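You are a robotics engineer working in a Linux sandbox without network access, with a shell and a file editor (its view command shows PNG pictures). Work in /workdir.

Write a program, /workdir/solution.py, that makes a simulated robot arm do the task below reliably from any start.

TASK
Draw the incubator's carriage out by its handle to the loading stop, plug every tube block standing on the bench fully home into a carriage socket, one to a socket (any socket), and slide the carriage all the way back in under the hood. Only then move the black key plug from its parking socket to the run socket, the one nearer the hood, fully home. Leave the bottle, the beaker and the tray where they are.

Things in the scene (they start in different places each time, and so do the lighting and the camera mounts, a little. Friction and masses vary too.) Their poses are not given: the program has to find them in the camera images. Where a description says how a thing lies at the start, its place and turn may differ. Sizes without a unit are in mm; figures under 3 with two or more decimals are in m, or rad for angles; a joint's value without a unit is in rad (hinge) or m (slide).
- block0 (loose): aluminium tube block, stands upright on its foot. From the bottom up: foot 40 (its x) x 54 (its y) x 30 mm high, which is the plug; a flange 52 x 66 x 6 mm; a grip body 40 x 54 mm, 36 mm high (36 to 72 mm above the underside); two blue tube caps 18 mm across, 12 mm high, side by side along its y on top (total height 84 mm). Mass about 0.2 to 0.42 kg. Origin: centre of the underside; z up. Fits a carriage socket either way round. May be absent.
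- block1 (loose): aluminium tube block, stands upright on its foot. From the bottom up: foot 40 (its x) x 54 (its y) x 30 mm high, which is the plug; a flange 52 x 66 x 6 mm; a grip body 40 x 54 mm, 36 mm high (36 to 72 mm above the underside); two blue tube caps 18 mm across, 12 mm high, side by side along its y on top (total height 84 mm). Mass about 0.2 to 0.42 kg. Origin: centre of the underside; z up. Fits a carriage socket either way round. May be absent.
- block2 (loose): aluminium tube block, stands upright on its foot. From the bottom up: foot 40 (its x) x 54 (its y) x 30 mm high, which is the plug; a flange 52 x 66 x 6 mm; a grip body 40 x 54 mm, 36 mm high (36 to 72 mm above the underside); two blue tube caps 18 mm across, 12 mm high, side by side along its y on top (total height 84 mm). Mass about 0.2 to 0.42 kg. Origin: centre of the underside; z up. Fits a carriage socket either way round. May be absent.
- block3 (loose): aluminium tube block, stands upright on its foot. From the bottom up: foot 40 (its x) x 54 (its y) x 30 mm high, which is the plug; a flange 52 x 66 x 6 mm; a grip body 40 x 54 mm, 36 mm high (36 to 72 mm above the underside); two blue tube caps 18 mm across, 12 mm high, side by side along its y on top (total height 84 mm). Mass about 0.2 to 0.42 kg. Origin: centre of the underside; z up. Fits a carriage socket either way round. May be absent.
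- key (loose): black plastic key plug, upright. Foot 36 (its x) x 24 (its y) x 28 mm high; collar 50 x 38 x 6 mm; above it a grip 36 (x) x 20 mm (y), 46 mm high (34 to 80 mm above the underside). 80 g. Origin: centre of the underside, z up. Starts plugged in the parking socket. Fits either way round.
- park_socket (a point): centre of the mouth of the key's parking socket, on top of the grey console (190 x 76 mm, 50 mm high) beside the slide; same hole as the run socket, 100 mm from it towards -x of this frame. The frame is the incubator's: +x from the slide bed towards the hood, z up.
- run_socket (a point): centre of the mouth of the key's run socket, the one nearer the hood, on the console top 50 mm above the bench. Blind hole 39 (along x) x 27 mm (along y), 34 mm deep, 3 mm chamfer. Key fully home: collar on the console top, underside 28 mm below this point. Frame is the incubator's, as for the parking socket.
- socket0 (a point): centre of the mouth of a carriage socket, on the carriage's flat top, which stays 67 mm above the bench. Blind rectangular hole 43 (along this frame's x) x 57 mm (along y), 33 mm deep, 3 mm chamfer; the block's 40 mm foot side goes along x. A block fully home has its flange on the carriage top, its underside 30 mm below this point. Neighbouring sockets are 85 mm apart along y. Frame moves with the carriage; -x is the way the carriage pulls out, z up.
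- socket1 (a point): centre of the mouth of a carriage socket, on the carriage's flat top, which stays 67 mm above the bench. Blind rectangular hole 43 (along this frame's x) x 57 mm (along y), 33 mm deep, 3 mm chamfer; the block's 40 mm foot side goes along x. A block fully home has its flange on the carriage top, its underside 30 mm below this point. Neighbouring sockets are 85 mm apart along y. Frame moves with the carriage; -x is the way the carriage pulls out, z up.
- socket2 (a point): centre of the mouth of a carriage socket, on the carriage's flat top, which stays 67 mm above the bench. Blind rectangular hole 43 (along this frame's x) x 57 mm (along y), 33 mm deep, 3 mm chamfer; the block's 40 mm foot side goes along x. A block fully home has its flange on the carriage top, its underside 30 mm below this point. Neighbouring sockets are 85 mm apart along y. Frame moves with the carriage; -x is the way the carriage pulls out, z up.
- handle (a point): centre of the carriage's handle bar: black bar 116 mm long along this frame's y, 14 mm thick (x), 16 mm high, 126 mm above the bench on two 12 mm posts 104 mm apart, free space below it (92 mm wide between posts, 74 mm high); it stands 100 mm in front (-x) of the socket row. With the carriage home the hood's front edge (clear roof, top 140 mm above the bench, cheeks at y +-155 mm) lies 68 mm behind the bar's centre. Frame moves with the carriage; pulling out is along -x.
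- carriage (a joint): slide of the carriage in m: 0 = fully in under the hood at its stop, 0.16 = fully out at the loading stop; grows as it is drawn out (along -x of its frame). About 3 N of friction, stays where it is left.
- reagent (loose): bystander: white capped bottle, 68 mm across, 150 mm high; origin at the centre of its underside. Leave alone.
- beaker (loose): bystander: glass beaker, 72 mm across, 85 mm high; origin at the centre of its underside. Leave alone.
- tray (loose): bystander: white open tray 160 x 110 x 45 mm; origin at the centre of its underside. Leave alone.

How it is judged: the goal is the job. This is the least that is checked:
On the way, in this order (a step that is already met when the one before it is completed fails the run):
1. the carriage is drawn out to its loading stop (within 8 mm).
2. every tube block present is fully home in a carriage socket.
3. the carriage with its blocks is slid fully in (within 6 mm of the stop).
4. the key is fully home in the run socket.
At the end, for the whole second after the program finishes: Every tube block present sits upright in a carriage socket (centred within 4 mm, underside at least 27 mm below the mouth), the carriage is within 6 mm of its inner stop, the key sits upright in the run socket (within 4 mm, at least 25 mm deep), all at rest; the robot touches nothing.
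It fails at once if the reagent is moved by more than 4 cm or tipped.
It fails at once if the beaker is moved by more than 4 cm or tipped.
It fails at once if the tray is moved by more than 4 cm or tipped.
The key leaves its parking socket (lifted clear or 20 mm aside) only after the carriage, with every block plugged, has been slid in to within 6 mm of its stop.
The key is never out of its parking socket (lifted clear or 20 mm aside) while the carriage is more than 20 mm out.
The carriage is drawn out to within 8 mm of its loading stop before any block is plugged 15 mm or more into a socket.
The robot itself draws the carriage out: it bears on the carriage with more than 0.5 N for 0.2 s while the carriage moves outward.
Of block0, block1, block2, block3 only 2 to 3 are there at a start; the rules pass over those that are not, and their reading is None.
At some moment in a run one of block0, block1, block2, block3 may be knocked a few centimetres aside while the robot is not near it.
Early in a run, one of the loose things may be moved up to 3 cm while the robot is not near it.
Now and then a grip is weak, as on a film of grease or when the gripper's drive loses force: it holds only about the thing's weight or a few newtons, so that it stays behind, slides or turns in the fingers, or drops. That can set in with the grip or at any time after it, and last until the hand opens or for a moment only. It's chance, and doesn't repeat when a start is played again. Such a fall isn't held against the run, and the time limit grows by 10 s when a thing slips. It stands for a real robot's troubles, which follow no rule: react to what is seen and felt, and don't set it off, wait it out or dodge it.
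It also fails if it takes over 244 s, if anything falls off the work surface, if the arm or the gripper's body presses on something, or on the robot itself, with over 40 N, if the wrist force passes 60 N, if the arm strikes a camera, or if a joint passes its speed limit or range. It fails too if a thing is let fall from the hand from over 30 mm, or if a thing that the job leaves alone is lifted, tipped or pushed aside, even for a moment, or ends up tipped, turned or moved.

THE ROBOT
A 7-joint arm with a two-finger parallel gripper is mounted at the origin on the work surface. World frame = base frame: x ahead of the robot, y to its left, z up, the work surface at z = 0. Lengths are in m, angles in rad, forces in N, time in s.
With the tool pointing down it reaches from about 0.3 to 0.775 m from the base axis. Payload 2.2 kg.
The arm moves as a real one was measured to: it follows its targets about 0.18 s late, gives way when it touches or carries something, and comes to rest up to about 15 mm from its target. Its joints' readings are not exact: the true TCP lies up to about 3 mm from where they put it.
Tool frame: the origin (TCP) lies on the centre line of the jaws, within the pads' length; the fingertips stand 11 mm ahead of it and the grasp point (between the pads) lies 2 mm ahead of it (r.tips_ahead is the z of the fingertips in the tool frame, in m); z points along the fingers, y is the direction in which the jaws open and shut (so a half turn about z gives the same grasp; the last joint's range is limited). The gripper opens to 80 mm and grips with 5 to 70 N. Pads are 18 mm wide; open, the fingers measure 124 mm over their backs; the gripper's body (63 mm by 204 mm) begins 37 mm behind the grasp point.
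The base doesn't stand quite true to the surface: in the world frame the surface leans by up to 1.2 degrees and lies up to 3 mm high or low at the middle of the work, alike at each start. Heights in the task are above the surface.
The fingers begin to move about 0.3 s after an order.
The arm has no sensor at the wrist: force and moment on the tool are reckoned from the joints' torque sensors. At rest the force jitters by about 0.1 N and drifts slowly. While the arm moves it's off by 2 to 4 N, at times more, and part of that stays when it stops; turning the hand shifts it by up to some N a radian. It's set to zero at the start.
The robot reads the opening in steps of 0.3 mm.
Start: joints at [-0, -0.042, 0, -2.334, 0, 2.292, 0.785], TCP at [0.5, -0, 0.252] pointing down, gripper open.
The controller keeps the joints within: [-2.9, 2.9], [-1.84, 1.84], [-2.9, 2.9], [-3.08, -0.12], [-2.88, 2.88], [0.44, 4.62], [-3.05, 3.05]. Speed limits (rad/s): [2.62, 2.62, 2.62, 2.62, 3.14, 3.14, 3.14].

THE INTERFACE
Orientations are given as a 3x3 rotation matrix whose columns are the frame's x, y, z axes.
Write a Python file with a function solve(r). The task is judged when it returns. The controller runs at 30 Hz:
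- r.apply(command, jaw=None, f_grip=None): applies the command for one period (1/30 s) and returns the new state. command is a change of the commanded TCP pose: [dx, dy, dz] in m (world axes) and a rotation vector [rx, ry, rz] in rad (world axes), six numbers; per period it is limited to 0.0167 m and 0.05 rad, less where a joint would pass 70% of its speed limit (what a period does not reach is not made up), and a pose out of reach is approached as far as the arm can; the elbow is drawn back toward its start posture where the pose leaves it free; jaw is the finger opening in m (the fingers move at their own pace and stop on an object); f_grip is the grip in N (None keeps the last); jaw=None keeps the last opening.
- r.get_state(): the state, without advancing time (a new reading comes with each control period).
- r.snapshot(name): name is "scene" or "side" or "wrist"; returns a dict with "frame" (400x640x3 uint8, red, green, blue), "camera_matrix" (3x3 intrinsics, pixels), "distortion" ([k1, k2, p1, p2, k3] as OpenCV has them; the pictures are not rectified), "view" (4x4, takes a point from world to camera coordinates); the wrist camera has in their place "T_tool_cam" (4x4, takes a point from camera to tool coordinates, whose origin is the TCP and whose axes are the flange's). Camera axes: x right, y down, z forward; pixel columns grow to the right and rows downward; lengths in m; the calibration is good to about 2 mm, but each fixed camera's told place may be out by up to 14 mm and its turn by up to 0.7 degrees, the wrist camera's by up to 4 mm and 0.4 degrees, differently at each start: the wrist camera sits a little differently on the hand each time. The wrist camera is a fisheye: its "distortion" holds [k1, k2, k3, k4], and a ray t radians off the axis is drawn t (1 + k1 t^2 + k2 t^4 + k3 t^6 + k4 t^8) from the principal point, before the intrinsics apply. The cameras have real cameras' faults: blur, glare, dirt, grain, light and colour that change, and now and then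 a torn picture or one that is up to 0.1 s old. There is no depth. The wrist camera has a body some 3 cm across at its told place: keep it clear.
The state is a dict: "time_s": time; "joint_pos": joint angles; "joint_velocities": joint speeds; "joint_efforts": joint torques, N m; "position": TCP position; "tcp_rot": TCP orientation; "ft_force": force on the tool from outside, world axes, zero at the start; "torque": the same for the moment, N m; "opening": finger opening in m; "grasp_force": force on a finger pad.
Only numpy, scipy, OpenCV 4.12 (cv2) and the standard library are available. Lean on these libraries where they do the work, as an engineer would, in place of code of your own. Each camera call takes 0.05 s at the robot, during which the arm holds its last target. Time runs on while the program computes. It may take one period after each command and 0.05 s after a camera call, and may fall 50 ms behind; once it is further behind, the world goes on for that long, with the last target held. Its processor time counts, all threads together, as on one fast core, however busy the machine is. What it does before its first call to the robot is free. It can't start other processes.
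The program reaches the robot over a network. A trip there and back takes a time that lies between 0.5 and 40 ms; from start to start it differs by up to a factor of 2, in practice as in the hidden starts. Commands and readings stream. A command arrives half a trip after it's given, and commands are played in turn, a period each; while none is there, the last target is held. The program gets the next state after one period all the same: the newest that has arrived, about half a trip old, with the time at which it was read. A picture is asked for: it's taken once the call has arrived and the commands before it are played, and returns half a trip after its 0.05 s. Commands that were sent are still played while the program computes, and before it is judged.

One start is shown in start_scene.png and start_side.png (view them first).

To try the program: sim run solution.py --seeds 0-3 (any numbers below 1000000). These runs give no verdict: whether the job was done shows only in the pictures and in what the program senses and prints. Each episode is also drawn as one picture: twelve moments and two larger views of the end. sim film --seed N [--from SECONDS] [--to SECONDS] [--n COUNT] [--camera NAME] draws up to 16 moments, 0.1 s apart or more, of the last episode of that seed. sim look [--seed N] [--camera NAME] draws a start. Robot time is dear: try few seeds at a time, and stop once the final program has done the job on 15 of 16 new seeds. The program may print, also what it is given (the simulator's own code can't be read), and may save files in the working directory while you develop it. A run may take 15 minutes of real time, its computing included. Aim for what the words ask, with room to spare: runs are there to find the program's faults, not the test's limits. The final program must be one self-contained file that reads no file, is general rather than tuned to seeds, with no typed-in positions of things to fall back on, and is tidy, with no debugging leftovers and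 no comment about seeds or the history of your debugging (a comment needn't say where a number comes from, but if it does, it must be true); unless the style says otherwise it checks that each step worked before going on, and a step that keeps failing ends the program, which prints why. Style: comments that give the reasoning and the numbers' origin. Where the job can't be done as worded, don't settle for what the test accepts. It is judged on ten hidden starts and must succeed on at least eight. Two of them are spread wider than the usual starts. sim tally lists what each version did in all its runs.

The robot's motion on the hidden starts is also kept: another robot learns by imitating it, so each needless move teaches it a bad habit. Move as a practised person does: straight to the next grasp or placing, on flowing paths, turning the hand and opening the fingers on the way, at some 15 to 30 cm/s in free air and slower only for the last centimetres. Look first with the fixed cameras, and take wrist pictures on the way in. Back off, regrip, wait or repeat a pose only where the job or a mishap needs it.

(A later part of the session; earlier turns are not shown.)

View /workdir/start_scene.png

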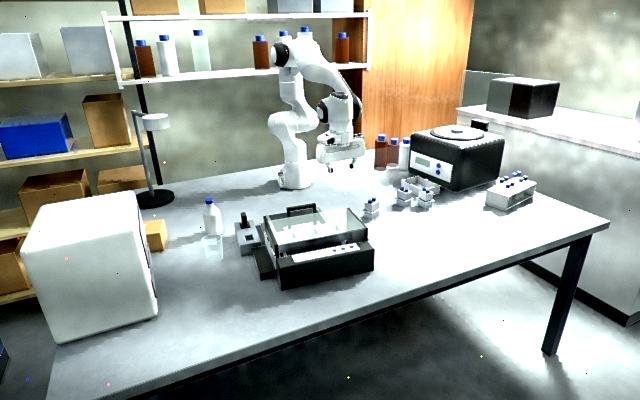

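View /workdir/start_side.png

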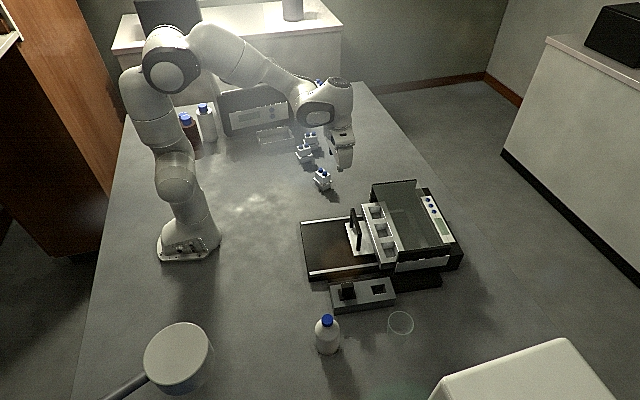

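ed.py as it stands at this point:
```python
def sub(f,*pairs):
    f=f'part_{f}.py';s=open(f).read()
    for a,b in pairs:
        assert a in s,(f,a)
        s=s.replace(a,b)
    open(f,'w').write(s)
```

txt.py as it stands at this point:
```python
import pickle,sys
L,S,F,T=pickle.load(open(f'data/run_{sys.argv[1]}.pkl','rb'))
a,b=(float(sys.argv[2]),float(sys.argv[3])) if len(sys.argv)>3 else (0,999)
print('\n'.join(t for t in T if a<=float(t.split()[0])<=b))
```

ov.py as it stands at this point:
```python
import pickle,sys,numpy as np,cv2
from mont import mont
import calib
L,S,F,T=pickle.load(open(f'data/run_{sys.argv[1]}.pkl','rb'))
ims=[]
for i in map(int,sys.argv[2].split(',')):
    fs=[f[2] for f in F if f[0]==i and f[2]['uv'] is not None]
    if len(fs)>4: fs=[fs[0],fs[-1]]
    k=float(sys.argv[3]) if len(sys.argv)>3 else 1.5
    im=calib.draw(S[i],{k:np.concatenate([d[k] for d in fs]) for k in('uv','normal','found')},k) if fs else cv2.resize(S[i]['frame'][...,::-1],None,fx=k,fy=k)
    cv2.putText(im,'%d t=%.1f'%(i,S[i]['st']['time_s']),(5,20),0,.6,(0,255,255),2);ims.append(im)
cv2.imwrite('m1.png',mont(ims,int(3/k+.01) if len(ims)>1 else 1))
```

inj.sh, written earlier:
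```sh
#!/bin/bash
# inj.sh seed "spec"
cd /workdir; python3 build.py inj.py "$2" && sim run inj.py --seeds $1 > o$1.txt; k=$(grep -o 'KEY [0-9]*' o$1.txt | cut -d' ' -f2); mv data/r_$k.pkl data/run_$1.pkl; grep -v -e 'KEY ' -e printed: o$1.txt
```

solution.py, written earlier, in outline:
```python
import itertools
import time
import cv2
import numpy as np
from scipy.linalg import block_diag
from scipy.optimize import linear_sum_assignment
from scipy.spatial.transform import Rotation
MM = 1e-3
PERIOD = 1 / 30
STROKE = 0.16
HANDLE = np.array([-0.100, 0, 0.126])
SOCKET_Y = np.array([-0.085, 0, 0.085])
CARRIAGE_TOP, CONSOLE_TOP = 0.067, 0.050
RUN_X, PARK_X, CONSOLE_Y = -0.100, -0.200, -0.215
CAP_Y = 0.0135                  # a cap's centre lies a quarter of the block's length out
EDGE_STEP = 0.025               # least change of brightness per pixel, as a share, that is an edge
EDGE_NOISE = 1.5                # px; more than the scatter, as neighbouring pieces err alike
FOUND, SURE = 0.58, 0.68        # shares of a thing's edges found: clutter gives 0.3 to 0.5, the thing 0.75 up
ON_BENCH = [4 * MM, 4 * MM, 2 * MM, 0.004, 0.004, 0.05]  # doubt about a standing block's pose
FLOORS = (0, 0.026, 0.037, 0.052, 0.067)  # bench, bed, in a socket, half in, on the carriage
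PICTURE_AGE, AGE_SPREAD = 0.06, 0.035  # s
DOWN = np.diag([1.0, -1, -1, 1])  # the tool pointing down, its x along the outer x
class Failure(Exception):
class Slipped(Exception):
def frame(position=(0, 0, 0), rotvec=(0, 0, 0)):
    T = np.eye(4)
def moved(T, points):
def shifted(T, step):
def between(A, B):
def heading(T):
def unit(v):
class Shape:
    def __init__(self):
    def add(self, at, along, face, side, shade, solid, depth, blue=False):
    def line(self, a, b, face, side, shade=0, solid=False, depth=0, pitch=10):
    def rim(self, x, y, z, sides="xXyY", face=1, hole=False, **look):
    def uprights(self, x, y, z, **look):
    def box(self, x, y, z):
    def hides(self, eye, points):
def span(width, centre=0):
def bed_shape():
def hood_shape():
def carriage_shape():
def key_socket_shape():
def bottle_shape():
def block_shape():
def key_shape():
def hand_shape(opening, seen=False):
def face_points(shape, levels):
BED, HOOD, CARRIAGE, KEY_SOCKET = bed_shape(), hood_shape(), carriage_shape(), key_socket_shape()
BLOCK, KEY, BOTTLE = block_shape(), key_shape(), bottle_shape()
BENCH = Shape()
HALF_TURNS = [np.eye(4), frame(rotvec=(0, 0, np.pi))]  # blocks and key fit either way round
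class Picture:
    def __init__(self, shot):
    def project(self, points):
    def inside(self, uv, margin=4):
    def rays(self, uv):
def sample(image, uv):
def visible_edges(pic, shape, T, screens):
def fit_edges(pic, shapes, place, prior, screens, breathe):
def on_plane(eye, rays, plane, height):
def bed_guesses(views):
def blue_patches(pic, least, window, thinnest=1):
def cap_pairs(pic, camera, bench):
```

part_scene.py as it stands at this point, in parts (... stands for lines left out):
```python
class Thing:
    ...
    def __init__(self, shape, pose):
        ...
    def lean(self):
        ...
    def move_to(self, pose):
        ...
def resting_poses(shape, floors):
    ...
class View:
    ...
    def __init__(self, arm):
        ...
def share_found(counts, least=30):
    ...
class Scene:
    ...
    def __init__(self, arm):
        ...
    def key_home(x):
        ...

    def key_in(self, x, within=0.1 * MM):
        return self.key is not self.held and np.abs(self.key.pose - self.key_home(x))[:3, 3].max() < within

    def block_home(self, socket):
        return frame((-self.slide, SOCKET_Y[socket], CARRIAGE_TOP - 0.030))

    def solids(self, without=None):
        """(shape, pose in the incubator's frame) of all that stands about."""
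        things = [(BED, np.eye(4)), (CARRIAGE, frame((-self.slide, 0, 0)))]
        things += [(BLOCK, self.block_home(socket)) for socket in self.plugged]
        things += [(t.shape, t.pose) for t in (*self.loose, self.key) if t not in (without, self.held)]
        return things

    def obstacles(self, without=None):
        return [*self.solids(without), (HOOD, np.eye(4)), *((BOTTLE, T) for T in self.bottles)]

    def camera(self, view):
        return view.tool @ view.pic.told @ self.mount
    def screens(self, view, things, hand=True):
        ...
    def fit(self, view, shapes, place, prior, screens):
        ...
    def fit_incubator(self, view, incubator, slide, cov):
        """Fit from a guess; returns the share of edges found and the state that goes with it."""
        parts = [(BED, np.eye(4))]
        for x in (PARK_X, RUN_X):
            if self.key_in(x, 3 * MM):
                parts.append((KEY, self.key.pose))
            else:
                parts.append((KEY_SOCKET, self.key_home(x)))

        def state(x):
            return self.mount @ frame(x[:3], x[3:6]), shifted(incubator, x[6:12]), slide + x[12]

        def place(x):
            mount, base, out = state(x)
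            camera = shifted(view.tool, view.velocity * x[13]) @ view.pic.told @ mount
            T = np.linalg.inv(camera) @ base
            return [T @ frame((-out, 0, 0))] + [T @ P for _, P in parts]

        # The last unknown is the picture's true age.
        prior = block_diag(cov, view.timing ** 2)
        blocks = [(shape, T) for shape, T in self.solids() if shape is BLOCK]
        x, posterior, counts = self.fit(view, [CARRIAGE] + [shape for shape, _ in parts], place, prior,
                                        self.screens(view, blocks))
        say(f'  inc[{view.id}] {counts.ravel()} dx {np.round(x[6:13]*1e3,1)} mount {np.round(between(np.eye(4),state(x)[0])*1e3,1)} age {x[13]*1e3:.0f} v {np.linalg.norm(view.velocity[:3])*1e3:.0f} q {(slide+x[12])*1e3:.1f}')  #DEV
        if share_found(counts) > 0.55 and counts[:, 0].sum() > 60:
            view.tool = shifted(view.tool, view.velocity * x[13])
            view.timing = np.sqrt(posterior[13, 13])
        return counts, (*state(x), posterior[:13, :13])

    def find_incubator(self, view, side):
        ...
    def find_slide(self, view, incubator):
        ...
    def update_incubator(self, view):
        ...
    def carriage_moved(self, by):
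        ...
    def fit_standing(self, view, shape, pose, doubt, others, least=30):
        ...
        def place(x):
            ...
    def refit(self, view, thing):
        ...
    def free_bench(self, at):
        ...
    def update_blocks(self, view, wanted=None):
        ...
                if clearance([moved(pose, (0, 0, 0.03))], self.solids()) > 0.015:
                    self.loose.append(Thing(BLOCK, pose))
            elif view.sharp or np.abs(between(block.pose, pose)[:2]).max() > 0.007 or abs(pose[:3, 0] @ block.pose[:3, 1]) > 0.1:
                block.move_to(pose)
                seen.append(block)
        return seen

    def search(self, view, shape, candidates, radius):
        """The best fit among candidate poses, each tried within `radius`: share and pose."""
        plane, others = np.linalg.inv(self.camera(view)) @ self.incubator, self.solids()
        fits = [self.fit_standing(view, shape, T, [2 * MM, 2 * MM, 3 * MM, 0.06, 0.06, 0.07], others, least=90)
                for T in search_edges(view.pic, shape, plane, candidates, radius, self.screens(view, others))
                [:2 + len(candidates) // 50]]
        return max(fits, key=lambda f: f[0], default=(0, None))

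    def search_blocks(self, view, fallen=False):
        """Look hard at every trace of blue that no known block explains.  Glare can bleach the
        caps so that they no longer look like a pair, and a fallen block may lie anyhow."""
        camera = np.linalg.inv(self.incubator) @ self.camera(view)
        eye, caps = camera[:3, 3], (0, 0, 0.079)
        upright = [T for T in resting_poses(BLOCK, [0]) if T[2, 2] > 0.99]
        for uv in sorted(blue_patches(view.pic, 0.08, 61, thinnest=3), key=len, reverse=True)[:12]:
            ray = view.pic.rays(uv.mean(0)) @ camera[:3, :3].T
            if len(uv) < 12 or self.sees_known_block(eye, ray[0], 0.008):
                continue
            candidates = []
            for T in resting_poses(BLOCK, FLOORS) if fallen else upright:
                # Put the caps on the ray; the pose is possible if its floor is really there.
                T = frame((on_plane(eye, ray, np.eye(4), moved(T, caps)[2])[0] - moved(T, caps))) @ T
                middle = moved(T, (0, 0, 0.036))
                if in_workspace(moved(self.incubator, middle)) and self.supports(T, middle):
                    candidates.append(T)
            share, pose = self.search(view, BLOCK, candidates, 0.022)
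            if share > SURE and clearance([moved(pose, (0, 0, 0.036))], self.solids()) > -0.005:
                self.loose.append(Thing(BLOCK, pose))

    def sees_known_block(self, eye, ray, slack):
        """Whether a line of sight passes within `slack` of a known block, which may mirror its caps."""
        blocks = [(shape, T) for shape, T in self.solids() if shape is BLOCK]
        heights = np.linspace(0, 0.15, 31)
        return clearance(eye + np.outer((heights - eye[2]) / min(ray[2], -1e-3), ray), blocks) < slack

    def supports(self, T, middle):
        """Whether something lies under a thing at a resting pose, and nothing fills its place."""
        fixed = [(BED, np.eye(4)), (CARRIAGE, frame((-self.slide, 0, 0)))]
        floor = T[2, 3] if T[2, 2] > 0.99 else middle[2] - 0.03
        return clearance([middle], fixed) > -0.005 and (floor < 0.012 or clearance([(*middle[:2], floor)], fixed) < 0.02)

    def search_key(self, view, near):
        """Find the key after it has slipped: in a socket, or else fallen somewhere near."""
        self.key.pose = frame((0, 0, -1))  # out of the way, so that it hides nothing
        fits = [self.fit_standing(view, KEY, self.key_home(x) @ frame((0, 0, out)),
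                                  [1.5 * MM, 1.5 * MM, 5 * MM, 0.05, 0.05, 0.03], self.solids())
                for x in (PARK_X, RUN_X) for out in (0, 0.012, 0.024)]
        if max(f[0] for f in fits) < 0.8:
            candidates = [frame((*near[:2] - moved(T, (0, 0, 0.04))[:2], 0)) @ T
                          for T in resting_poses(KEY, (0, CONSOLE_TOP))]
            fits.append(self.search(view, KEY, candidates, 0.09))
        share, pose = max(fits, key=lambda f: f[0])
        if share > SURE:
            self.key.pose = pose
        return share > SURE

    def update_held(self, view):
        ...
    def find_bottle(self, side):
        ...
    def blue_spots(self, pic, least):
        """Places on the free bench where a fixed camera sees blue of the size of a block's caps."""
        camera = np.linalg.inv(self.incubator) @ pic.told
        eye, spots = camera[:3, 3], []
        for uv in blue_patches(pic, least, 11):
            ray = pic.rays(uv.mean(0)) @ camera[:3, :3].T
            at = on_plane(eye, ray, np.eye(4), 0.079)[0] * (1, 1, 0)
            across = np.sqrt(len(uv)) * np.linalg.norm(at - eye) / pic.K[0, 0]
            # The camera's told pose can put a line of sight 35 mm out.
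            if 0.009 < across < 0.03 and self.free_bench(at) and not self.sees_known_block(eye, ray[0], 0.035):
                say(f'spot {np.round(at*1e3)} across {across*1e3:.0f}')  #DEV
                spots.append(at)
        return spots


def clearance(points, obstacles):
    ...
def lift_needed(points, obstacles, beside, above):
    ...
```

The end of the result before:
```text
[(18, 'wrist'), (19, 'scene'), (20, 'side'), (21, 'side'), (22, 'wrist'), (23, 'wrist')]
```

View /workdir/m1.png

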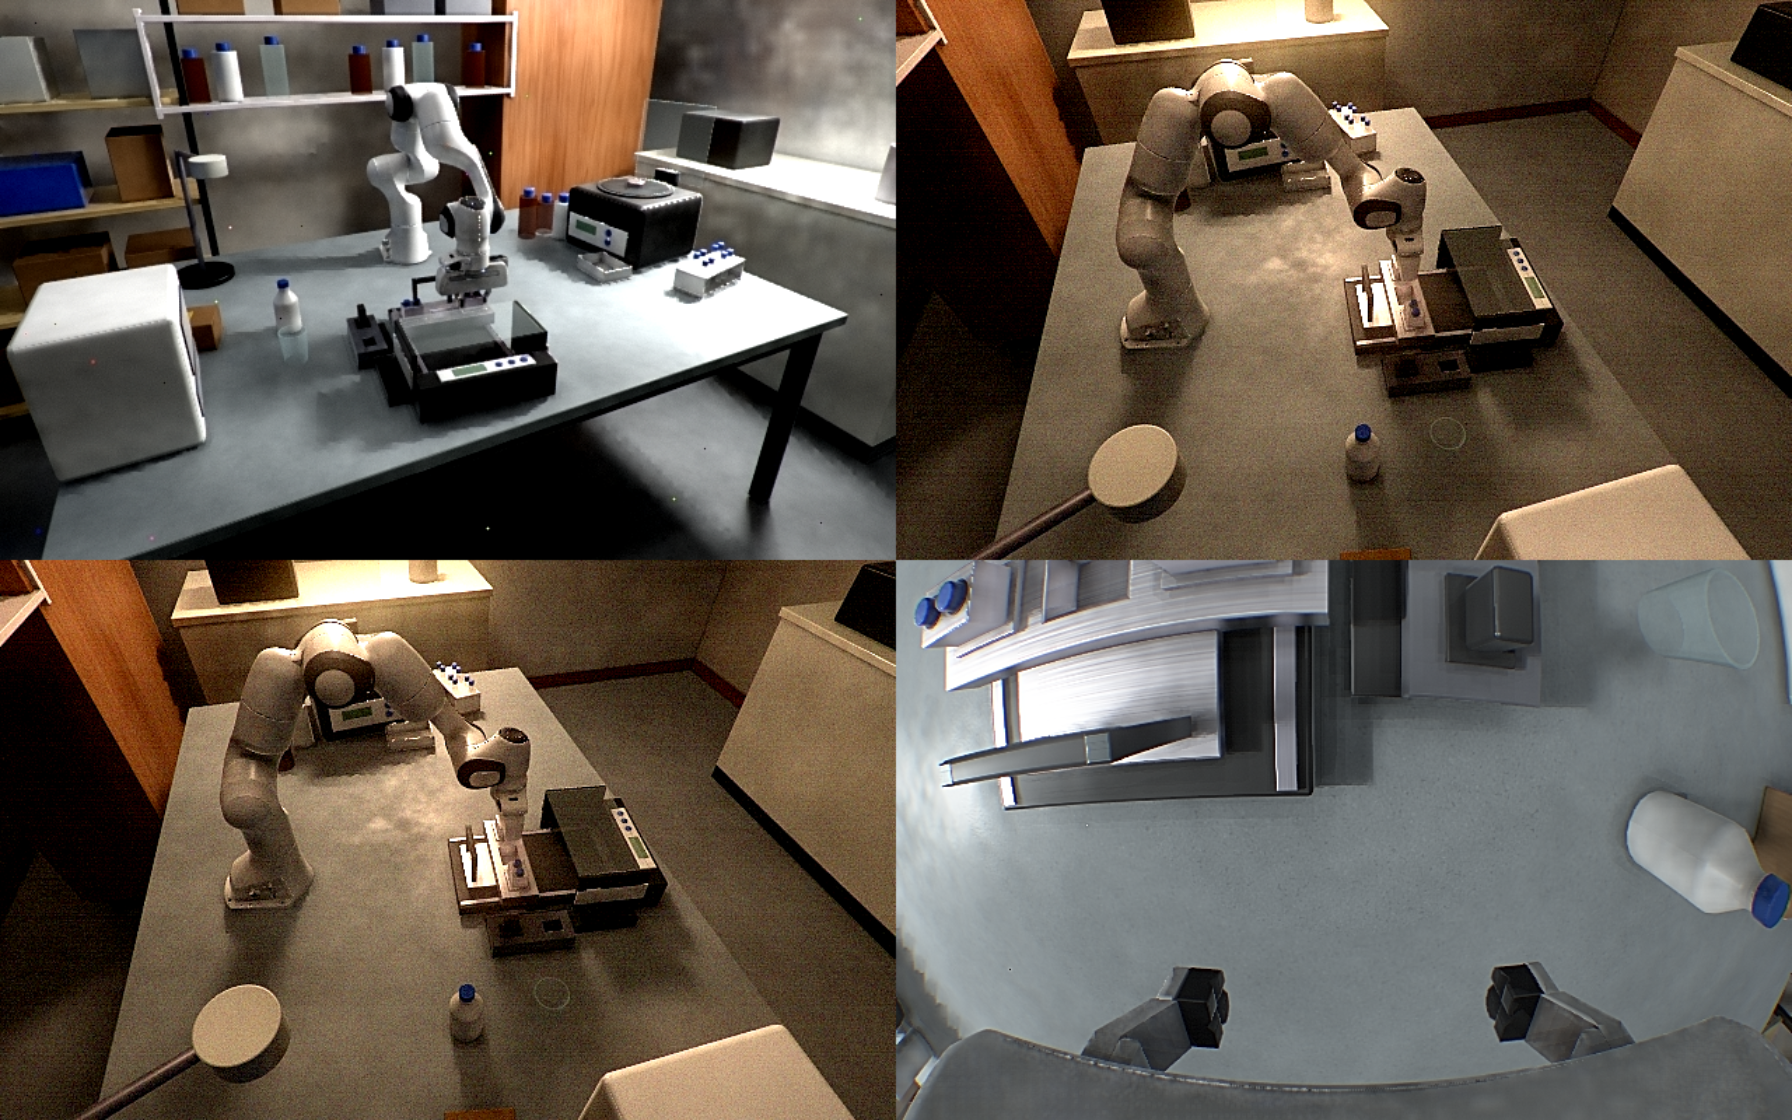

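```bash
cd /workdir; export OPENBLAS_NUM_THREADS=1; python3 - <<'P'
import pickle,cv2,numpy as np
import solution as s
L,S,F,T=pickle.load(open('data/run_4.pkl','rb'))
out=[]
for i in (20,22,27,1):
    p=s.Picture(S[i]); f=S[i]['frame'][...,::-1]
    b=cv2.applyColorMap(np.clip(p.blueness*500,0,255).astype(np.uint8),cv2.COLORMAP_JET)
    out.append(np.hstack([f,b]))
cv2.imwrite('m1.png',np.vstack(out))
P
```

View /workdir/m1.png

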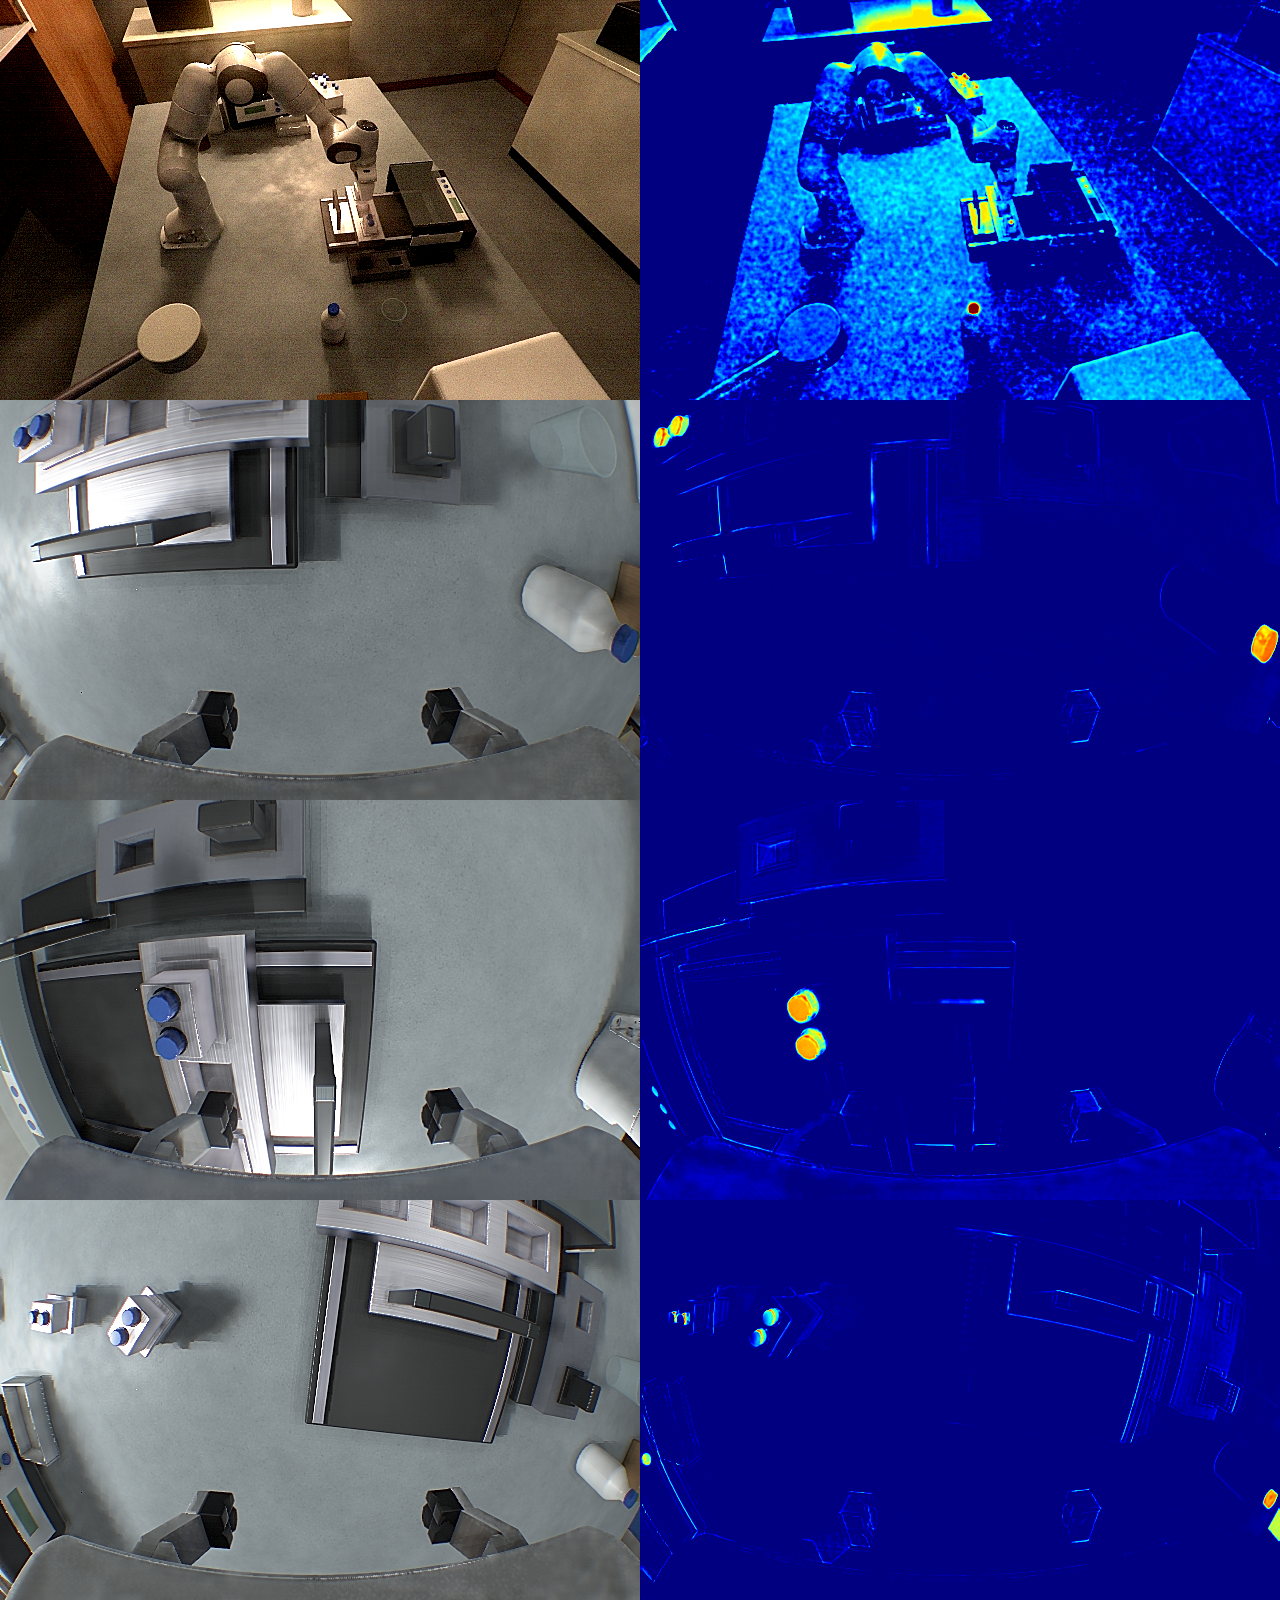

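```bash
cd /workdir; export OPENBLAS_NUM_THREADS=1; python3 - <<'P'
from ed import sub
s=open('part_scene.py').read()
a=s.index("    def search(self");b=s.index("    def supports")
s=s[:a]+'''    def search(self, view, shape, candidates, radius):
        """Fits (share, pose) from the best of candidate poses, each tried within `radius`."""
        plane, others = np.linalg.inv(self.camera(view)) @ self.incubator, self.solids()
        ranked = search_edges(view.pic, shape, plane, candidates, radius, self.screens(view, others))
        return [self.fit_standing(view, shape, T, [2 * MM, 2 * MM, 3 * MM, 0.06, 0.06, 0.07], others, least=90)
                for T in ranked[:2 + len(candidates) // 50]]

    def search_blocks(self, view, fallen=False):
        """Look hard at every trace of blue that no known block explains.  Glare can bleach the
        caps so that they no longer look like a pair, and a fallen block may lie anyhow."""
        camera = np.linalg.inv(self.incubator) @ self.camera(view)
        eye, caps = camera[:3, 3], np.array([(0, y, 0.079) for y in (-CAP_Y, 0, CAP_Y)])
        poses = [T for T in resting_poses(BLOCK, FLOORS if fallen else [0]) if fallen or T[2, 2] > 0.99]
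        # Among all the ways to lie, some would fit the incubator's many straight edges; so a
        # fallen block must show a patch too thick for a colour fringe.
        patches = blue_patches(view.pic, 0.08, 61, thinnest=7 if fallen else 3)
        for uv in sorted(patches, key=len, reverse=True)[:12]:
            ray = view.pic.rays(uv.mean(0)) @ camera[:3, :3].T
            if len(uv) < 12 or passes(eye, ray[0], self.blocks()) < 0.008:
                continue
            candidates = []
            for T in poses:
                # Put the caps on the ray; the pose is possible if its floor is really there.
                at = moved(T, caps[1])
                T = frame(on_plane(eye, ray, np.eye(4), at[2])[0] - at) @ T
                middle = moved(T, (0, 0, 0.036))
                if in_workspace(moved(self.incubator, middle)) and self.supports(T, middle):
                    candidates.append(T)
            fits = [(share, T) for share, T in self.search(view, BLOCK, candidates, 0.022)
                    if share > SURE and clearance([moved(T, (0, 0, 0.036))], self.solids()) > -0.005
                    and np.linalg.norm(np.cross(moved(T, caps) - eye, ray), axis=1).min() < 0.010]
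            if fits:
                self.loose.append(Thing(BLOCK, max(fits, key=lambda f: f[0])[1]))

'''+s[b:]
s+='''

def passes(eye, ray, obstacles):
    """How near a downward line of sight comes to obstacles, which are all under 150 mm high."""
    heights = np.linspace(0, 0.15, 31)
    return clearance(eye + np.outer((heights - eye[2]) / min(ray[2], -1e-3), ray), obstacles)
'''
open('part_scene.py','w').write(s)
sub('scene',('''    def solids(self, without=None):
        """(shape, pose in the incubator's frame) of all that stands about."""
        things = [(BED, np.eye(4)), (CARRIAGE, frame((-self.slide, 0, 0)))]
        things += [(BLOCK, self.block_home(socket)) for socket in self.plugged]
        things += [(t.shape, t.pose) for t in (*self.loose, self.key) if t not in (without, self.held)]
        return things
''','''    # Lists of (shape, pose in the incubator's frame); what is in the hand is left out.

    def fixtures(self):
        return [(BED, np.eye(4)), (CARRIAGE, frame((-self.slide, 0, 0)))]

    def blocks(self, without=None):
        poses = [self.block_home(socket) for socket in self.plugged]
        return [(BLOCK, T) for T in poses + [b.pose for b in self.loose if b not in (without, self.held)]]

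    def solids(self, without=None):
        key = [] if self.key in (without, self.held) else [(KEY, self.key.pose)]
        return self.fixtures() + self.blocks(without) + key
'''),
("        blocks = [(shape, T) for shape, T in self.solids() if shape is BLOCK]\n        x, post","        x, post"),
("self.screens(view, blocks))","self.screens(view, self.blocks()))"),
("        fixed = [(BED, np.eye(4)), (CARRIAGE, frame((-self.slide, 0, 0)))]\n        floor","        floor"),
("        return clearance([middle], fixed) > -0.005 and (floor < 0.012 or clearance([(*middle[:2], floor)], fixed) < 0.02)",
 "        borne = floor < 0.012 or clearance([(*middle[:2], floor)], self.fixtures()) < 0.02\n        return borne and clearance([middle], self.fixtures()) > -0.005"),
("fits.append(self.search(view, KEY, candidates, 0.09))","fits += self.search(view, KEY, candidates, 0.09)"),
('''            # The camera's told pose can put a line of sight 35 mm out.
            if 0.009 < across < 0.03 and self.free_bench(at) and not self.sees_known_block(eye, ray[0], 0.035):
''','''            # The camera's told pose can put a line of sight 35 mm out, and under warm light
            # the incubator's bright metal looks blue.
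            known = min(passes(eye, ray[0], self.blocks()) - 0.035, passes(eye, ray[0], self.fixtures()) - 0.015) < 0
            if 0.009 < across < 0.03 and self.free_bench(at) and not known:
'''))
P
./inj.sh 4 "[('key',0.0,20,2)]" & sleep 3;  python3 build.py inj2.py "[('block',1.0,12,3)]"; sim run inj2.py --seeds 20 > o20.txt; wait; cat o20.txt; k=$(grep -o 'KEY [0-9]*' o20.txt | cut -d' ' -f2); mv data/r_$k.pkl data/run_20.pkl;  python3 txt.py 4 25 100| grep -v -e '  inc' | cut -c1-150 | head -50;  python3 txt.py 20 | grep -v -e '  inc' | cut -c1-150 | head -70
```

```text
seed 4: ran (50.81 s, 0.61 s of it while the program computed)
  peaks (forces smoothed over 0.04 s; joint_speed as a share of its limit): {'wrist_N': 10.68, 'joint_speed': 0.46}
    34.6 the key slipped
    49.4 done: blocks plugged, carriage in, key in the run socket
seed 4 drawn, picture: /workdir/pics/film_47_4.png
1 run
seed 20: ran (24.12 s, 5.62 s of it while the program computed)
  peaks (forces smoothed over 0.04 s; joint_speed as a share of its limit): {'wrist_N': 10.79, 'joint_speed': 0.55}
  printed:
    11.1 the block slipped
    20.8 stopped: a block is lost
    KEY 63224330
seed 20 drawn, picture: /workdir/pics/film_48_20.png
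1 run
 27.08 hover seen True change [ 0.1 -0.4  0.   1.1  2.2  0. ]
 28.15 closed 14.0 force 30.2 err [-0.7  1.6  0.4  0.   0.1  1.3]
 29.85 slid -159.4 of 158.1 felt True behind 4.6 open 14.0
 30.28 key grasp 3 bottles [array([-334., -404.])]
 30.28 travel top 34 rise 17 across [-126. -202.    4.   -2.  -12.   -2.] up 0.75 wait 0.30 span 1.44 sink 1.10 down 0.75
 32.35 hover seen True change [-1.2  0.4 -0.6  1.5 -0.  -2.3]
 33.52 closed 35.8 force 30.0 err [ 1.1 -0.9  0.3  1.1 -0.5 -1. ]
 33.52 travel top 51 rise 51 across [ 99. -13.   1.   0.   0.  -0.] up 0.75 wait 0.40 span 0.80 sink 0.60 down 0.75
 33.52 INJECT ('key', 0.0, 20, 2) at [-199. -215.   22.]
 34.62 PRINT the key slipped
 35.32 travel top 51 rise 51 across [-16.  39.  -1.   0.   0.   0.] up 0.75 wait 0.00 span 0.80 sink 0.15 down 0.75
 36.32   stand[23] at [-200. -215.   22.] [32 29] 0.91 dx [ 0.   0.4 -1.6  4.5 11.1 -6.3  0.7] v 8
 36.32   stand[23] at [-200. -215.   34.] [51 45] 0.88 dx [ 1.4 -0.1 -9.7 13.2 29.1 -5.3  0.2] v 8
 36.32   stand[23] at [-200. -215.   46.] [58 30] 0.52 dx [ -0.5  -0.   -2.5  85.2 -14.4   0.1   1.7] v 8
 36.32   stand[23] at [-100. -215.   22.] [42 18] 0.43 dx [ -0.8   1.2  -0.  -97.9  -7.9   1.    2.4] v 8
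 36.32   stand[23] at [-100. -215.   34.] [58 19] 0.33 dx [ -0.7   1.9  -1.  -37.8 -38.2  -5.9   2.9] v 8
 36.32   stand[23] at [-100. -215.   46.] [58 17] 0.29 dx [ -0.5   0.8  -0.4 -26.6 -35.   -6.    1.4] v 8
 36.32 key grasp 3 bottles [array([-334., -404.])]
 36.32 travel top 0 rise -49 across [-92. -26.  -0.   6.  11.  -8.] up 0.75 wait 0.00 span 0.80 sink 0.15 down 0.75
 37.48   stand[24] at [-200. -215.   20.] [56 45] 0.80 dx [  1.    0.5   2.7 -21.2  -8.4   2.8   5.1] v 22
 37.48 hover seen True change [  1.4   3.    3.5 -22.9  -3.9   1.9]
 38.65 closed 35.8 force 30.0 err [ 0.3  0.3 -0.1  2.4  0.7  1.3]
 38.65 travel top 50 rise 50 across [ 98. -14.   1.  16.  -5.   4.] up 0.75 wait 0.40 span 0.80 sink 0.60 down 0.75
 40.18   held[25] [36 23] 0.64 dx [ 0.2  0.1  0.  -0.1  0.3  0.1] at [ 0.7  0.1 67.9] grip 30.0
 40.22   held[25] [36 24] 0.67 dx [ 0.6  0.2 -0.9  0.1  5.   0. ] at [ 1.4  0.2 67. ] grip 30.0
 40.25   held[25] [36 28] 0.78 dx [-1.6 -0.4 -4.1  0.7  0.8 -0.1] at [-1.1 -0.5 71.8] grip 30.0
 40.28   held[25] [47 14] 0.30 dx [ 1.3 -1.6 -0.   4.1  1.2  0.1] at [ 1.9 -1.9 83.9] grip 30.0
 40.32   held[25] [52 21] 0.40 dx [ 1.9 -0.6  0.6  0.6  6.4 -0.1] at [ 2.9 -0.6 92.5] grip 30.0
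 40.35   held[25] [36 13] 0.36 dx [ 2.3  0.1  4.4 -0.3 -4.3  0.5] at [ 2.5  0.1 64.3] grip 30.0
 40.38   held[25] [36 31] 0.86 dx [-2.6  0.2 -1.1 -0.1 -4.4 -0.6] at [ 4.4  0.2 68.4] grip 30.0
 40.45 hover seen True change [ -0.3  -2.9   0.5  95.  -11.9  -0.2]
 42.35 rim short 26.6 off [ 0.4 -0.9 26.6 -1.5 -1.6 -0.6] force [0.8 4.3 4.4]
 42.35 travel top 24 rise 24 across [-0.  1. -0.  2.  1.  0.] up 0.75 wait 0.00 span 0.80 sink 0.15 down 0.75
 43.42   held[26] [36 25] 0.69 dx [-0.  0.  0.  0. -0. -0.] at [ 4.4  0.2 68.4] grip 30.0
 43.48 hover seen True change [-0.2  0.  -0.1  0.1  0.2 -0.8]
 45.38 rim short 26.7 off [ 0.3 -0.  26.7  1.3 -0.5  0.1] force [1.1 6.9 4.3]
 45.38 travel top 24 rise 24 across [-0.  0. -0. -1.  1. -0.] up 0.75 wait 0.00 span 0.80 sink 0.15 down 0.75
 46.45   held[27] [36 22] 0.61 dx [-0.   0.   0.  -0.  -0.1 -0. ] at [ 4.3  0.2 68.4] grip 30.0
 46.48   held[27] [36 22] 0.61 dx [ 0.1  0.  -0.6  0.1  1.9 -0.4] at [ 4.6  0.2 67.8] grip 30.0
 46.52   held[27] [47 25] 0.53 dx [-2.6  1.1 -2.2 -2.2 -6.3 -0.7] at [ 1.3  1.5 74.2] grip 30.0
 46.55   held[27] [49 17] 0.35 dx [ 1.8 -0.1  1.1  0.5  9.6 -0.7] at [ 7.   0.  85.5] grip 30.0
 46.58   held[27] [51 17] 0.33 dx [-1.8  0.5 -2.9  0.  -2.4 -0.5] at [ 2.3  0.7 89.5] grip 30.0
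 46.62   held[27] [37 19] 0.51 dx [ 2.6 -0.8  2.4  1.2  2.  -0.9] at [ 7.1 -0.7 62.8] grip 30.0
 46.65   held[27] [38 27] 0.71 dx [-2.7  0.1 -1.9  0.2 -4.8 -0.6] at [ 8.2  0.2 67.8] grip 30.0
 46.68   held[27] [45 37] 0.82 dx [ 1.7  0.7  0.5 -1.1 -1.8 -1. ] at [-0.9  0.9 71. ] grip 30.0
 46.72 hover seen True change [   0.8    1.7    2.4 -101.    12.    -1.8]
 48.08 lowered short -0.9 off [-0.7  0.8 -0.9  2.5  1.4  0.3] force [ 3.6  6.2 -0.4] err [-0.6  0.7  3.1  2.7  1.   0.3]
 48.08   held[28] [27 19] 0.63 dx [ 0.   0.  -0.  -0.1  0.   0. ] at [-0.9  1.  71. ] grip 30.0
 48.08   held[28] [30 30] 1.00 dx [ 1.1 -0.5 -3.   0.8  8.2 -0.4] at [ 0.8  0.4 68. ] grip 30.0
 48.08 seen short 2.0 off [-0.4 -1.4  2.  -5.6  1.2  0.7]
  0.00   stand[1] at [-104.  232.   -0.] [124  99] 0.80 dx [ -3.6   0.9  -0.7  -0.   -0.1 -50.1   0.1] v 0
  0.00   stand[1] at [-263.  410.   -0.] [136 121] 0.89 dx [  0.1  -5.    1.3   0.3   0.2 -14.3  -0.1] v 0
  0.45 travel top 0 rise -83 across [   53.   -39.     1.   -23.    -2. -1559.] up 0.75 wait 0.00 span 2.28 sink 1.25 down 1.14
  2.95 hover seen True change [-1.1  0.8 -1.3 -1.8 -3.9  1.6]
  4.02 closed 14.0 force 29.9 err [-0.4 -0.2  0.3 -4.4  0.5  2.3]
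  5.35 slid 118.6 of 117.9 felt True behind 4.1 open 14.0
  5.78 choose cost 2.78 blk [-104.  236.   -1.] lean 0.00 of 2 grasp 0 socket 0
  5.78 travel top 36 rise -12 across [153. 239.  -4.   1.   8. 291.] up 0.75 wait 0.25 span 1.72 sink 1.25 down 0.86
  7.44   stand[5] at [-104.  229.    0.] [118  75] 0.64 dx [ -1.7  -0.8  -0.7  -0.2   0.  -88.1 -15.5] v 237
  8.14   stand[6] at [-104.  236.    0.] [123 112] 0.91 dx [-1.5  1.1 -1.2  0.3 -0.1  2.8 -6.8] v 24
  8.14 hover seen True change [ 2.5  1.3 -0.1  0.4  0.5  1.1]
  9.31 closed 53.8 force 50.0 err [ 0.7 -0.8  0.  -4.1 -1.6  0.9]
  9.31 travel top 92 rise 91 across [ -52. -323.    7.    0.    0. 1275.] up 0.75 wait 0.15 span 1.98 sink 1.25 down 0.99
 10.31 INJECT ('block', 1.0, 12, 3) at [-120.  141.   89.]
 10.97   held[7] [100  33] 0.33 dx [-1.1 -0.2  1.8  0.3 -7.2  0.2] at [-2.8 -0.2 61.8] grip 2.1
 11.01   held[7] [126  38] 0.30 dx [ 1.1  1.   1.2  0.7 -0.8 -1.1] at [-0.2  0.9 69.2] grip 2.7
 11.04   held[7] [127  37] 0.29 dx [-0.3 -1.2  1.1 -0.1 -2.7  0.4] at [-1.7 -1.2 77.1] grip 4.4
 11.07   held[7] [133  50] 0.38 dx [-2.3 -0.1 -2.6  0.1 -0.7  0.1] at [-3.6 -0.1 81.4] grip 4.3
 11.11   held[7] [96 32] 0.33 dx [ 2.8  1.8  2.3  0.1 -6.7  2.3] at [ 1.2  1.8 54.3] grip 3.0
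 11.14 PRINT the block slipped
 12.04 travel top 40 rise 40 across [-28.  31.  -1.  -0.  -0.  -3.] up 0.75 wait 0.00 span 0.80 sink 0.15 down 0.75
 13.04   stand[8] at [-278.  388.   -0.] [96 78] 0.81 dx [  -1.6   -6.3    2.8    0.5   -0.2 -103.    -1.8] v 4
 13.04   stand[8] at [-118.  -10.   69.] [19  8] 0.27 dx [-0.   0.1  0.4 -1.4 -1.  -2.6  0.1] v 4
 13.04   stand[8] at [-118.  -16.   84.] [34 22] 0.65 dx [-0.  -0.6 -1.9  5.7  3.5 -5.3 -0.6] v 4
 13.04   stand[8] at [-119.  -20.   69.] [29 16] 0.53 dx [-0.  -0.2  0.5 -7.  -3.  -1.4  0.1] v 4
 13.04   stand[8] at [-286.  -18.   69.] [81 32] 0.40 dx [ 0.5 -1.4  4.1 -1.8 52.2 27.9 -0.2] v 4
 13.04   stand[8] at [-298.    9.   21.] [64 17] 0.27 dx [ -0.8   0.5  -1.  -18.9 -41.4 -19.2  -0.3] v 4
 13.04   stand[8] at [-161.  -22.   37.] [111  55] 0.50 dx [  0.1   0.3   0.3  38.4 -41.8  95.1  -0.3] v 4
 13.04   stand[8] at [-118.   -6.   76.] [28 11] 0.37 dx [ -0.2   0.1   0.9 -13.2  11.9   7.8   0.1] v 4
 13.04   stand[8] at [-119.  -26.   84.] [53 23] 0.43 dx [ -0.2  -0.1   0.   -5.5 -15.7  -8.7  -0.2] v 4
 13.04   stand[8] at [-119.   -8.   76.] [22 11] 0.37 dx [-0.   0.1  0.3  1.3  1.6 -1.5  0. ] v 4
 13.04   stand[8] at [-173.  -18.    0.] [72 31] 0.43 dx [ -0.1  -0.6   0.7  23.1 -10.3 -57.2  -0.3] v 4
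 13.04   stand[8] at [-159.  -26.   52.] [106  58] 0.55 dx [  0.4   0.4  -2.3  10.6 -26.9 101.2   0.8] v 4
 13.04   stand[8] at [-119.  -25.   91.] [60 22] 0.37 dx [  0.2  -0.    1.3   1.1  28.5 -36.5   0.4] v 4
 13.04   stand[8] at [-165.  -26.   37.] [104  64] 0.62 dx [ -0.    0.8   1.5   1.2  12.2 -14.9  -0.6] v 4
 13.04   stand[8] at [-215.  -87.   91.] [32 17] 0.53 dx [ 0.4  0.4 -0.8 -8.3 24.7 -9.8 -0.2] v 4
 13.04   stand[8] at [-120.  -14.   91.] [34 23] 0.68 dx [ -0.4  -0.1  -1.9   8.1  -6.3 -14.   -0.5] v 4
 13.04   stand[8] at [-120.  -30.   99.] [63 29] 0.46 dx [  0.4  -1.   -0.    4.3  18.6 -10.5   0.3] v 4
 13.04   stand[8] at [-170. -125.   76.] [55 22] 0.40 dx [ -0.8   0.   -4.  -44.    0.2   6.9  -0.7] v 4
 13.04   stand[8] at [-162. -123.   84.] [64 24] 0.38 dx [ -0.   -0.1   0.2 -17.  -17.7 -10.9  -0.1] v 4
 13.04   stand[8] at [-164.  -21.   37.] [111  67] 0.60 dx [  0.7   0.4   0.3  48.9 -12.4 101.   -0.5] v 4
 13.04   stand[8] at [-164.  -25.   37.] [106  62] 0.58 dx [ -0.5   0.6   1.8   4.7   7.4 -28.4  -0.5] v 4
 13.04   stand[8] at [-162.  -23.   37.] [111  58] 0.52 dx [  0.2  -0.2  -0.2 -27.8  -6.6 111.1   0.1] v 4
 13.04   stand[8] at [-181.  -16.    0.] [79 33] 0.42 dx [ -0.3  -0.3   0.6  11.4   3.5 -41.2  -0.2] v 4
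 13.04   stand[8] at [-271.  -21.   84.] [104  45] 0.43 dx [ -0.5  -1.8   0.4   9.1 -32.3  14.2  -0.6] v 4
 13.04   stand[8] at [-157.  -23.   52.] [113  57] 0.50 dx [ -0.1   0.8  -1.7 -38.4  -2.    5.8   0.9] v 4
 13.04   stand[8] at [-154. -113.  106.] [61 27] 0.44 dx [ -0.3   0.    0.7 -15.8  24.3 -13.7  -0.1] v 4
 13.04   stand[8] at [-161.  -29.   52.] [106  45] 0.42 dx [  0.3   0.5  -2.3  12.1  16.1 148.9   0.9] v 4
 13.04   stand[8] at [-181.  -18.    0.] [80 35] 0.44 dx [-0.2  0.2  1.2 -6.3 -4.2 36.5 -0.4] v 4
 13.04   stand[8] at [-181.  -56.    0.] [80 31] 0.39 dx [  0.2   0.7   0.2 -49.6  29.9  11.3  -0.2] v 4
 13.04   stand[8] at [-169. -120.   64.] [102  43] 0.42 dx [  0.1  -0.    0.  -40.2 -25.8  -4.6   0.1] v 4
 13.04   stand[8] at [-173. -123.   91.] [62 28] 0.45 dx [ -0.    0.4  -0.2  11.3  10.3 -22.6  -0.4] v 4
 13.04   stand[8] at [-163. -120.   91.] [62 32] 0.52 dx [ -0.4   0.1  -4.8 -46.6  -2.1   5.4  -0.6] v 4
 13.04   stand[8] at [-260.  -21.   99.] [107  45] 0.42 dx [ -1.3  -1.9   1.7  11.8 -46.7  11.5  -1.5] v 4
 13.04 travel top 0 rise -1 across [  36.  -34.    1.   -3.    3. 1572.] up 0.75 wait 0.00 span 2.27 sink 1.25 down 1.14
 16.50   stand[9] at [-119.    0.   69.] [30 14] 0.47 dx [ 0.1  0.3 -1.1  7.7  6.7 -6.   0.1] v 28
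 16.57   stand[9] at [-284.  -12.   69.] [104  43] 0.41 dx [ -0.1  -0.5   0.9  -6.9 -21.8  -0.1  -0.1] v 28
 16.60   stand[9] at [-173.  -21.    0.] [80 39] 0.49 dx [ -0.4   0.    1.1  11.1 -10.2  14.8  -0. ] v 28
 16.63   stand[9] at [-161.   -7.    0.] [68 28] 0.41 dx [ -0.2   0.5   1.3 -11.9  -9.4  -1.2  -0. ] v 28
 16.67   stand[9] at [-293.  -12.   58.] [88 28] 0.32 dx [ -0.3  -0.2  -1.1  23.3 -17.8  -6.   -0. ] v 28
 16.70   stand[9] at [-120.    1.   76.] [25 14] 0.47 dx [  0.4  -0.2  -0.9  -0.8 -34.2 -10.4   0.1] v 28
 16.73   stand[9] at [-195.  -82.   99.] [44 12] 0.27 dx [ -0.5   0.2   0.7 -52.8 -42.7 -13.   -0.1] v 28
 16.77   stand[9] at [-119.  -26.   58.] [41 18] 0.44 dx [ -0.3   0.2  -0.4  -7.9 -18.2  -3.3   0. ] v 28
 16.80   stand[9] at [-103.  -20.   79.] [45 16] 0.36 dx [  0.9  -0.    1.4  17.4  62.7 -24.2  -0.1] v 28
 16.83   stand[9] at [-165.  -26.   37.] [114  60] 0.53 dx [  0.2  -0.    1.4   7.5  11.1 -15.4   0. ] v 28
 16.87   stand[9] at [-290.  -20.   58.] [85 34] 0.40 dx [  0.4  -0.8   1.2 -19.5  28.8  10.   -0.2] v 28
 16.90   stand[9] at [-161.  -24.   37.] [105  43] 0.41 dx [  0.5  -1.   -0.8 -35.5   4.2  94.3  -0.2] v 28
 16.93   stand[9] at [-120.  -10.   69.] [40 14] 0.35 dx [ -0.1   0.3   1.2 -27.7  -0.4  -7.1  -0.1] v 28
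 16.97   stand[9] at [-156.  -95.  106.] [60 27] 0.45 dx [ -1.5  -0.4  -0.3  20.1 -15.4  -1.2  -0.1] v 28
 17.00   stand[9] at [-165.  -26.   37.] [114  61] 0.54 dx [ -0.8   0.7   0.9  11.6  20.5 136.8  -0.2] v 28
```

```bash
cd /workdir; cat > sn.py <<'P'
import pickle,cv2,numpy as np,sys
L,S,F,T=pickle.load(open(f'data/run_{sys.argv[1]}.pkl','rb'))
ims=[S[int(i)]['frame'][...,::-1] for i in sys.argv[2].split(',')]
if len(ims)%2: ims.append(ims[0]*0)
cv2.imwrite('m1.png',cv2.resize(np.vstack([np.hstack(ims[i:i+2]) for i in range(0,len(ims),2)]),None,fx=1.4,fy=1.4))
P
python3 sn.py 20 7,8,9,10; python3 ov.py --help 2>/dev/null | head -3
```

View /workdir/m1.png

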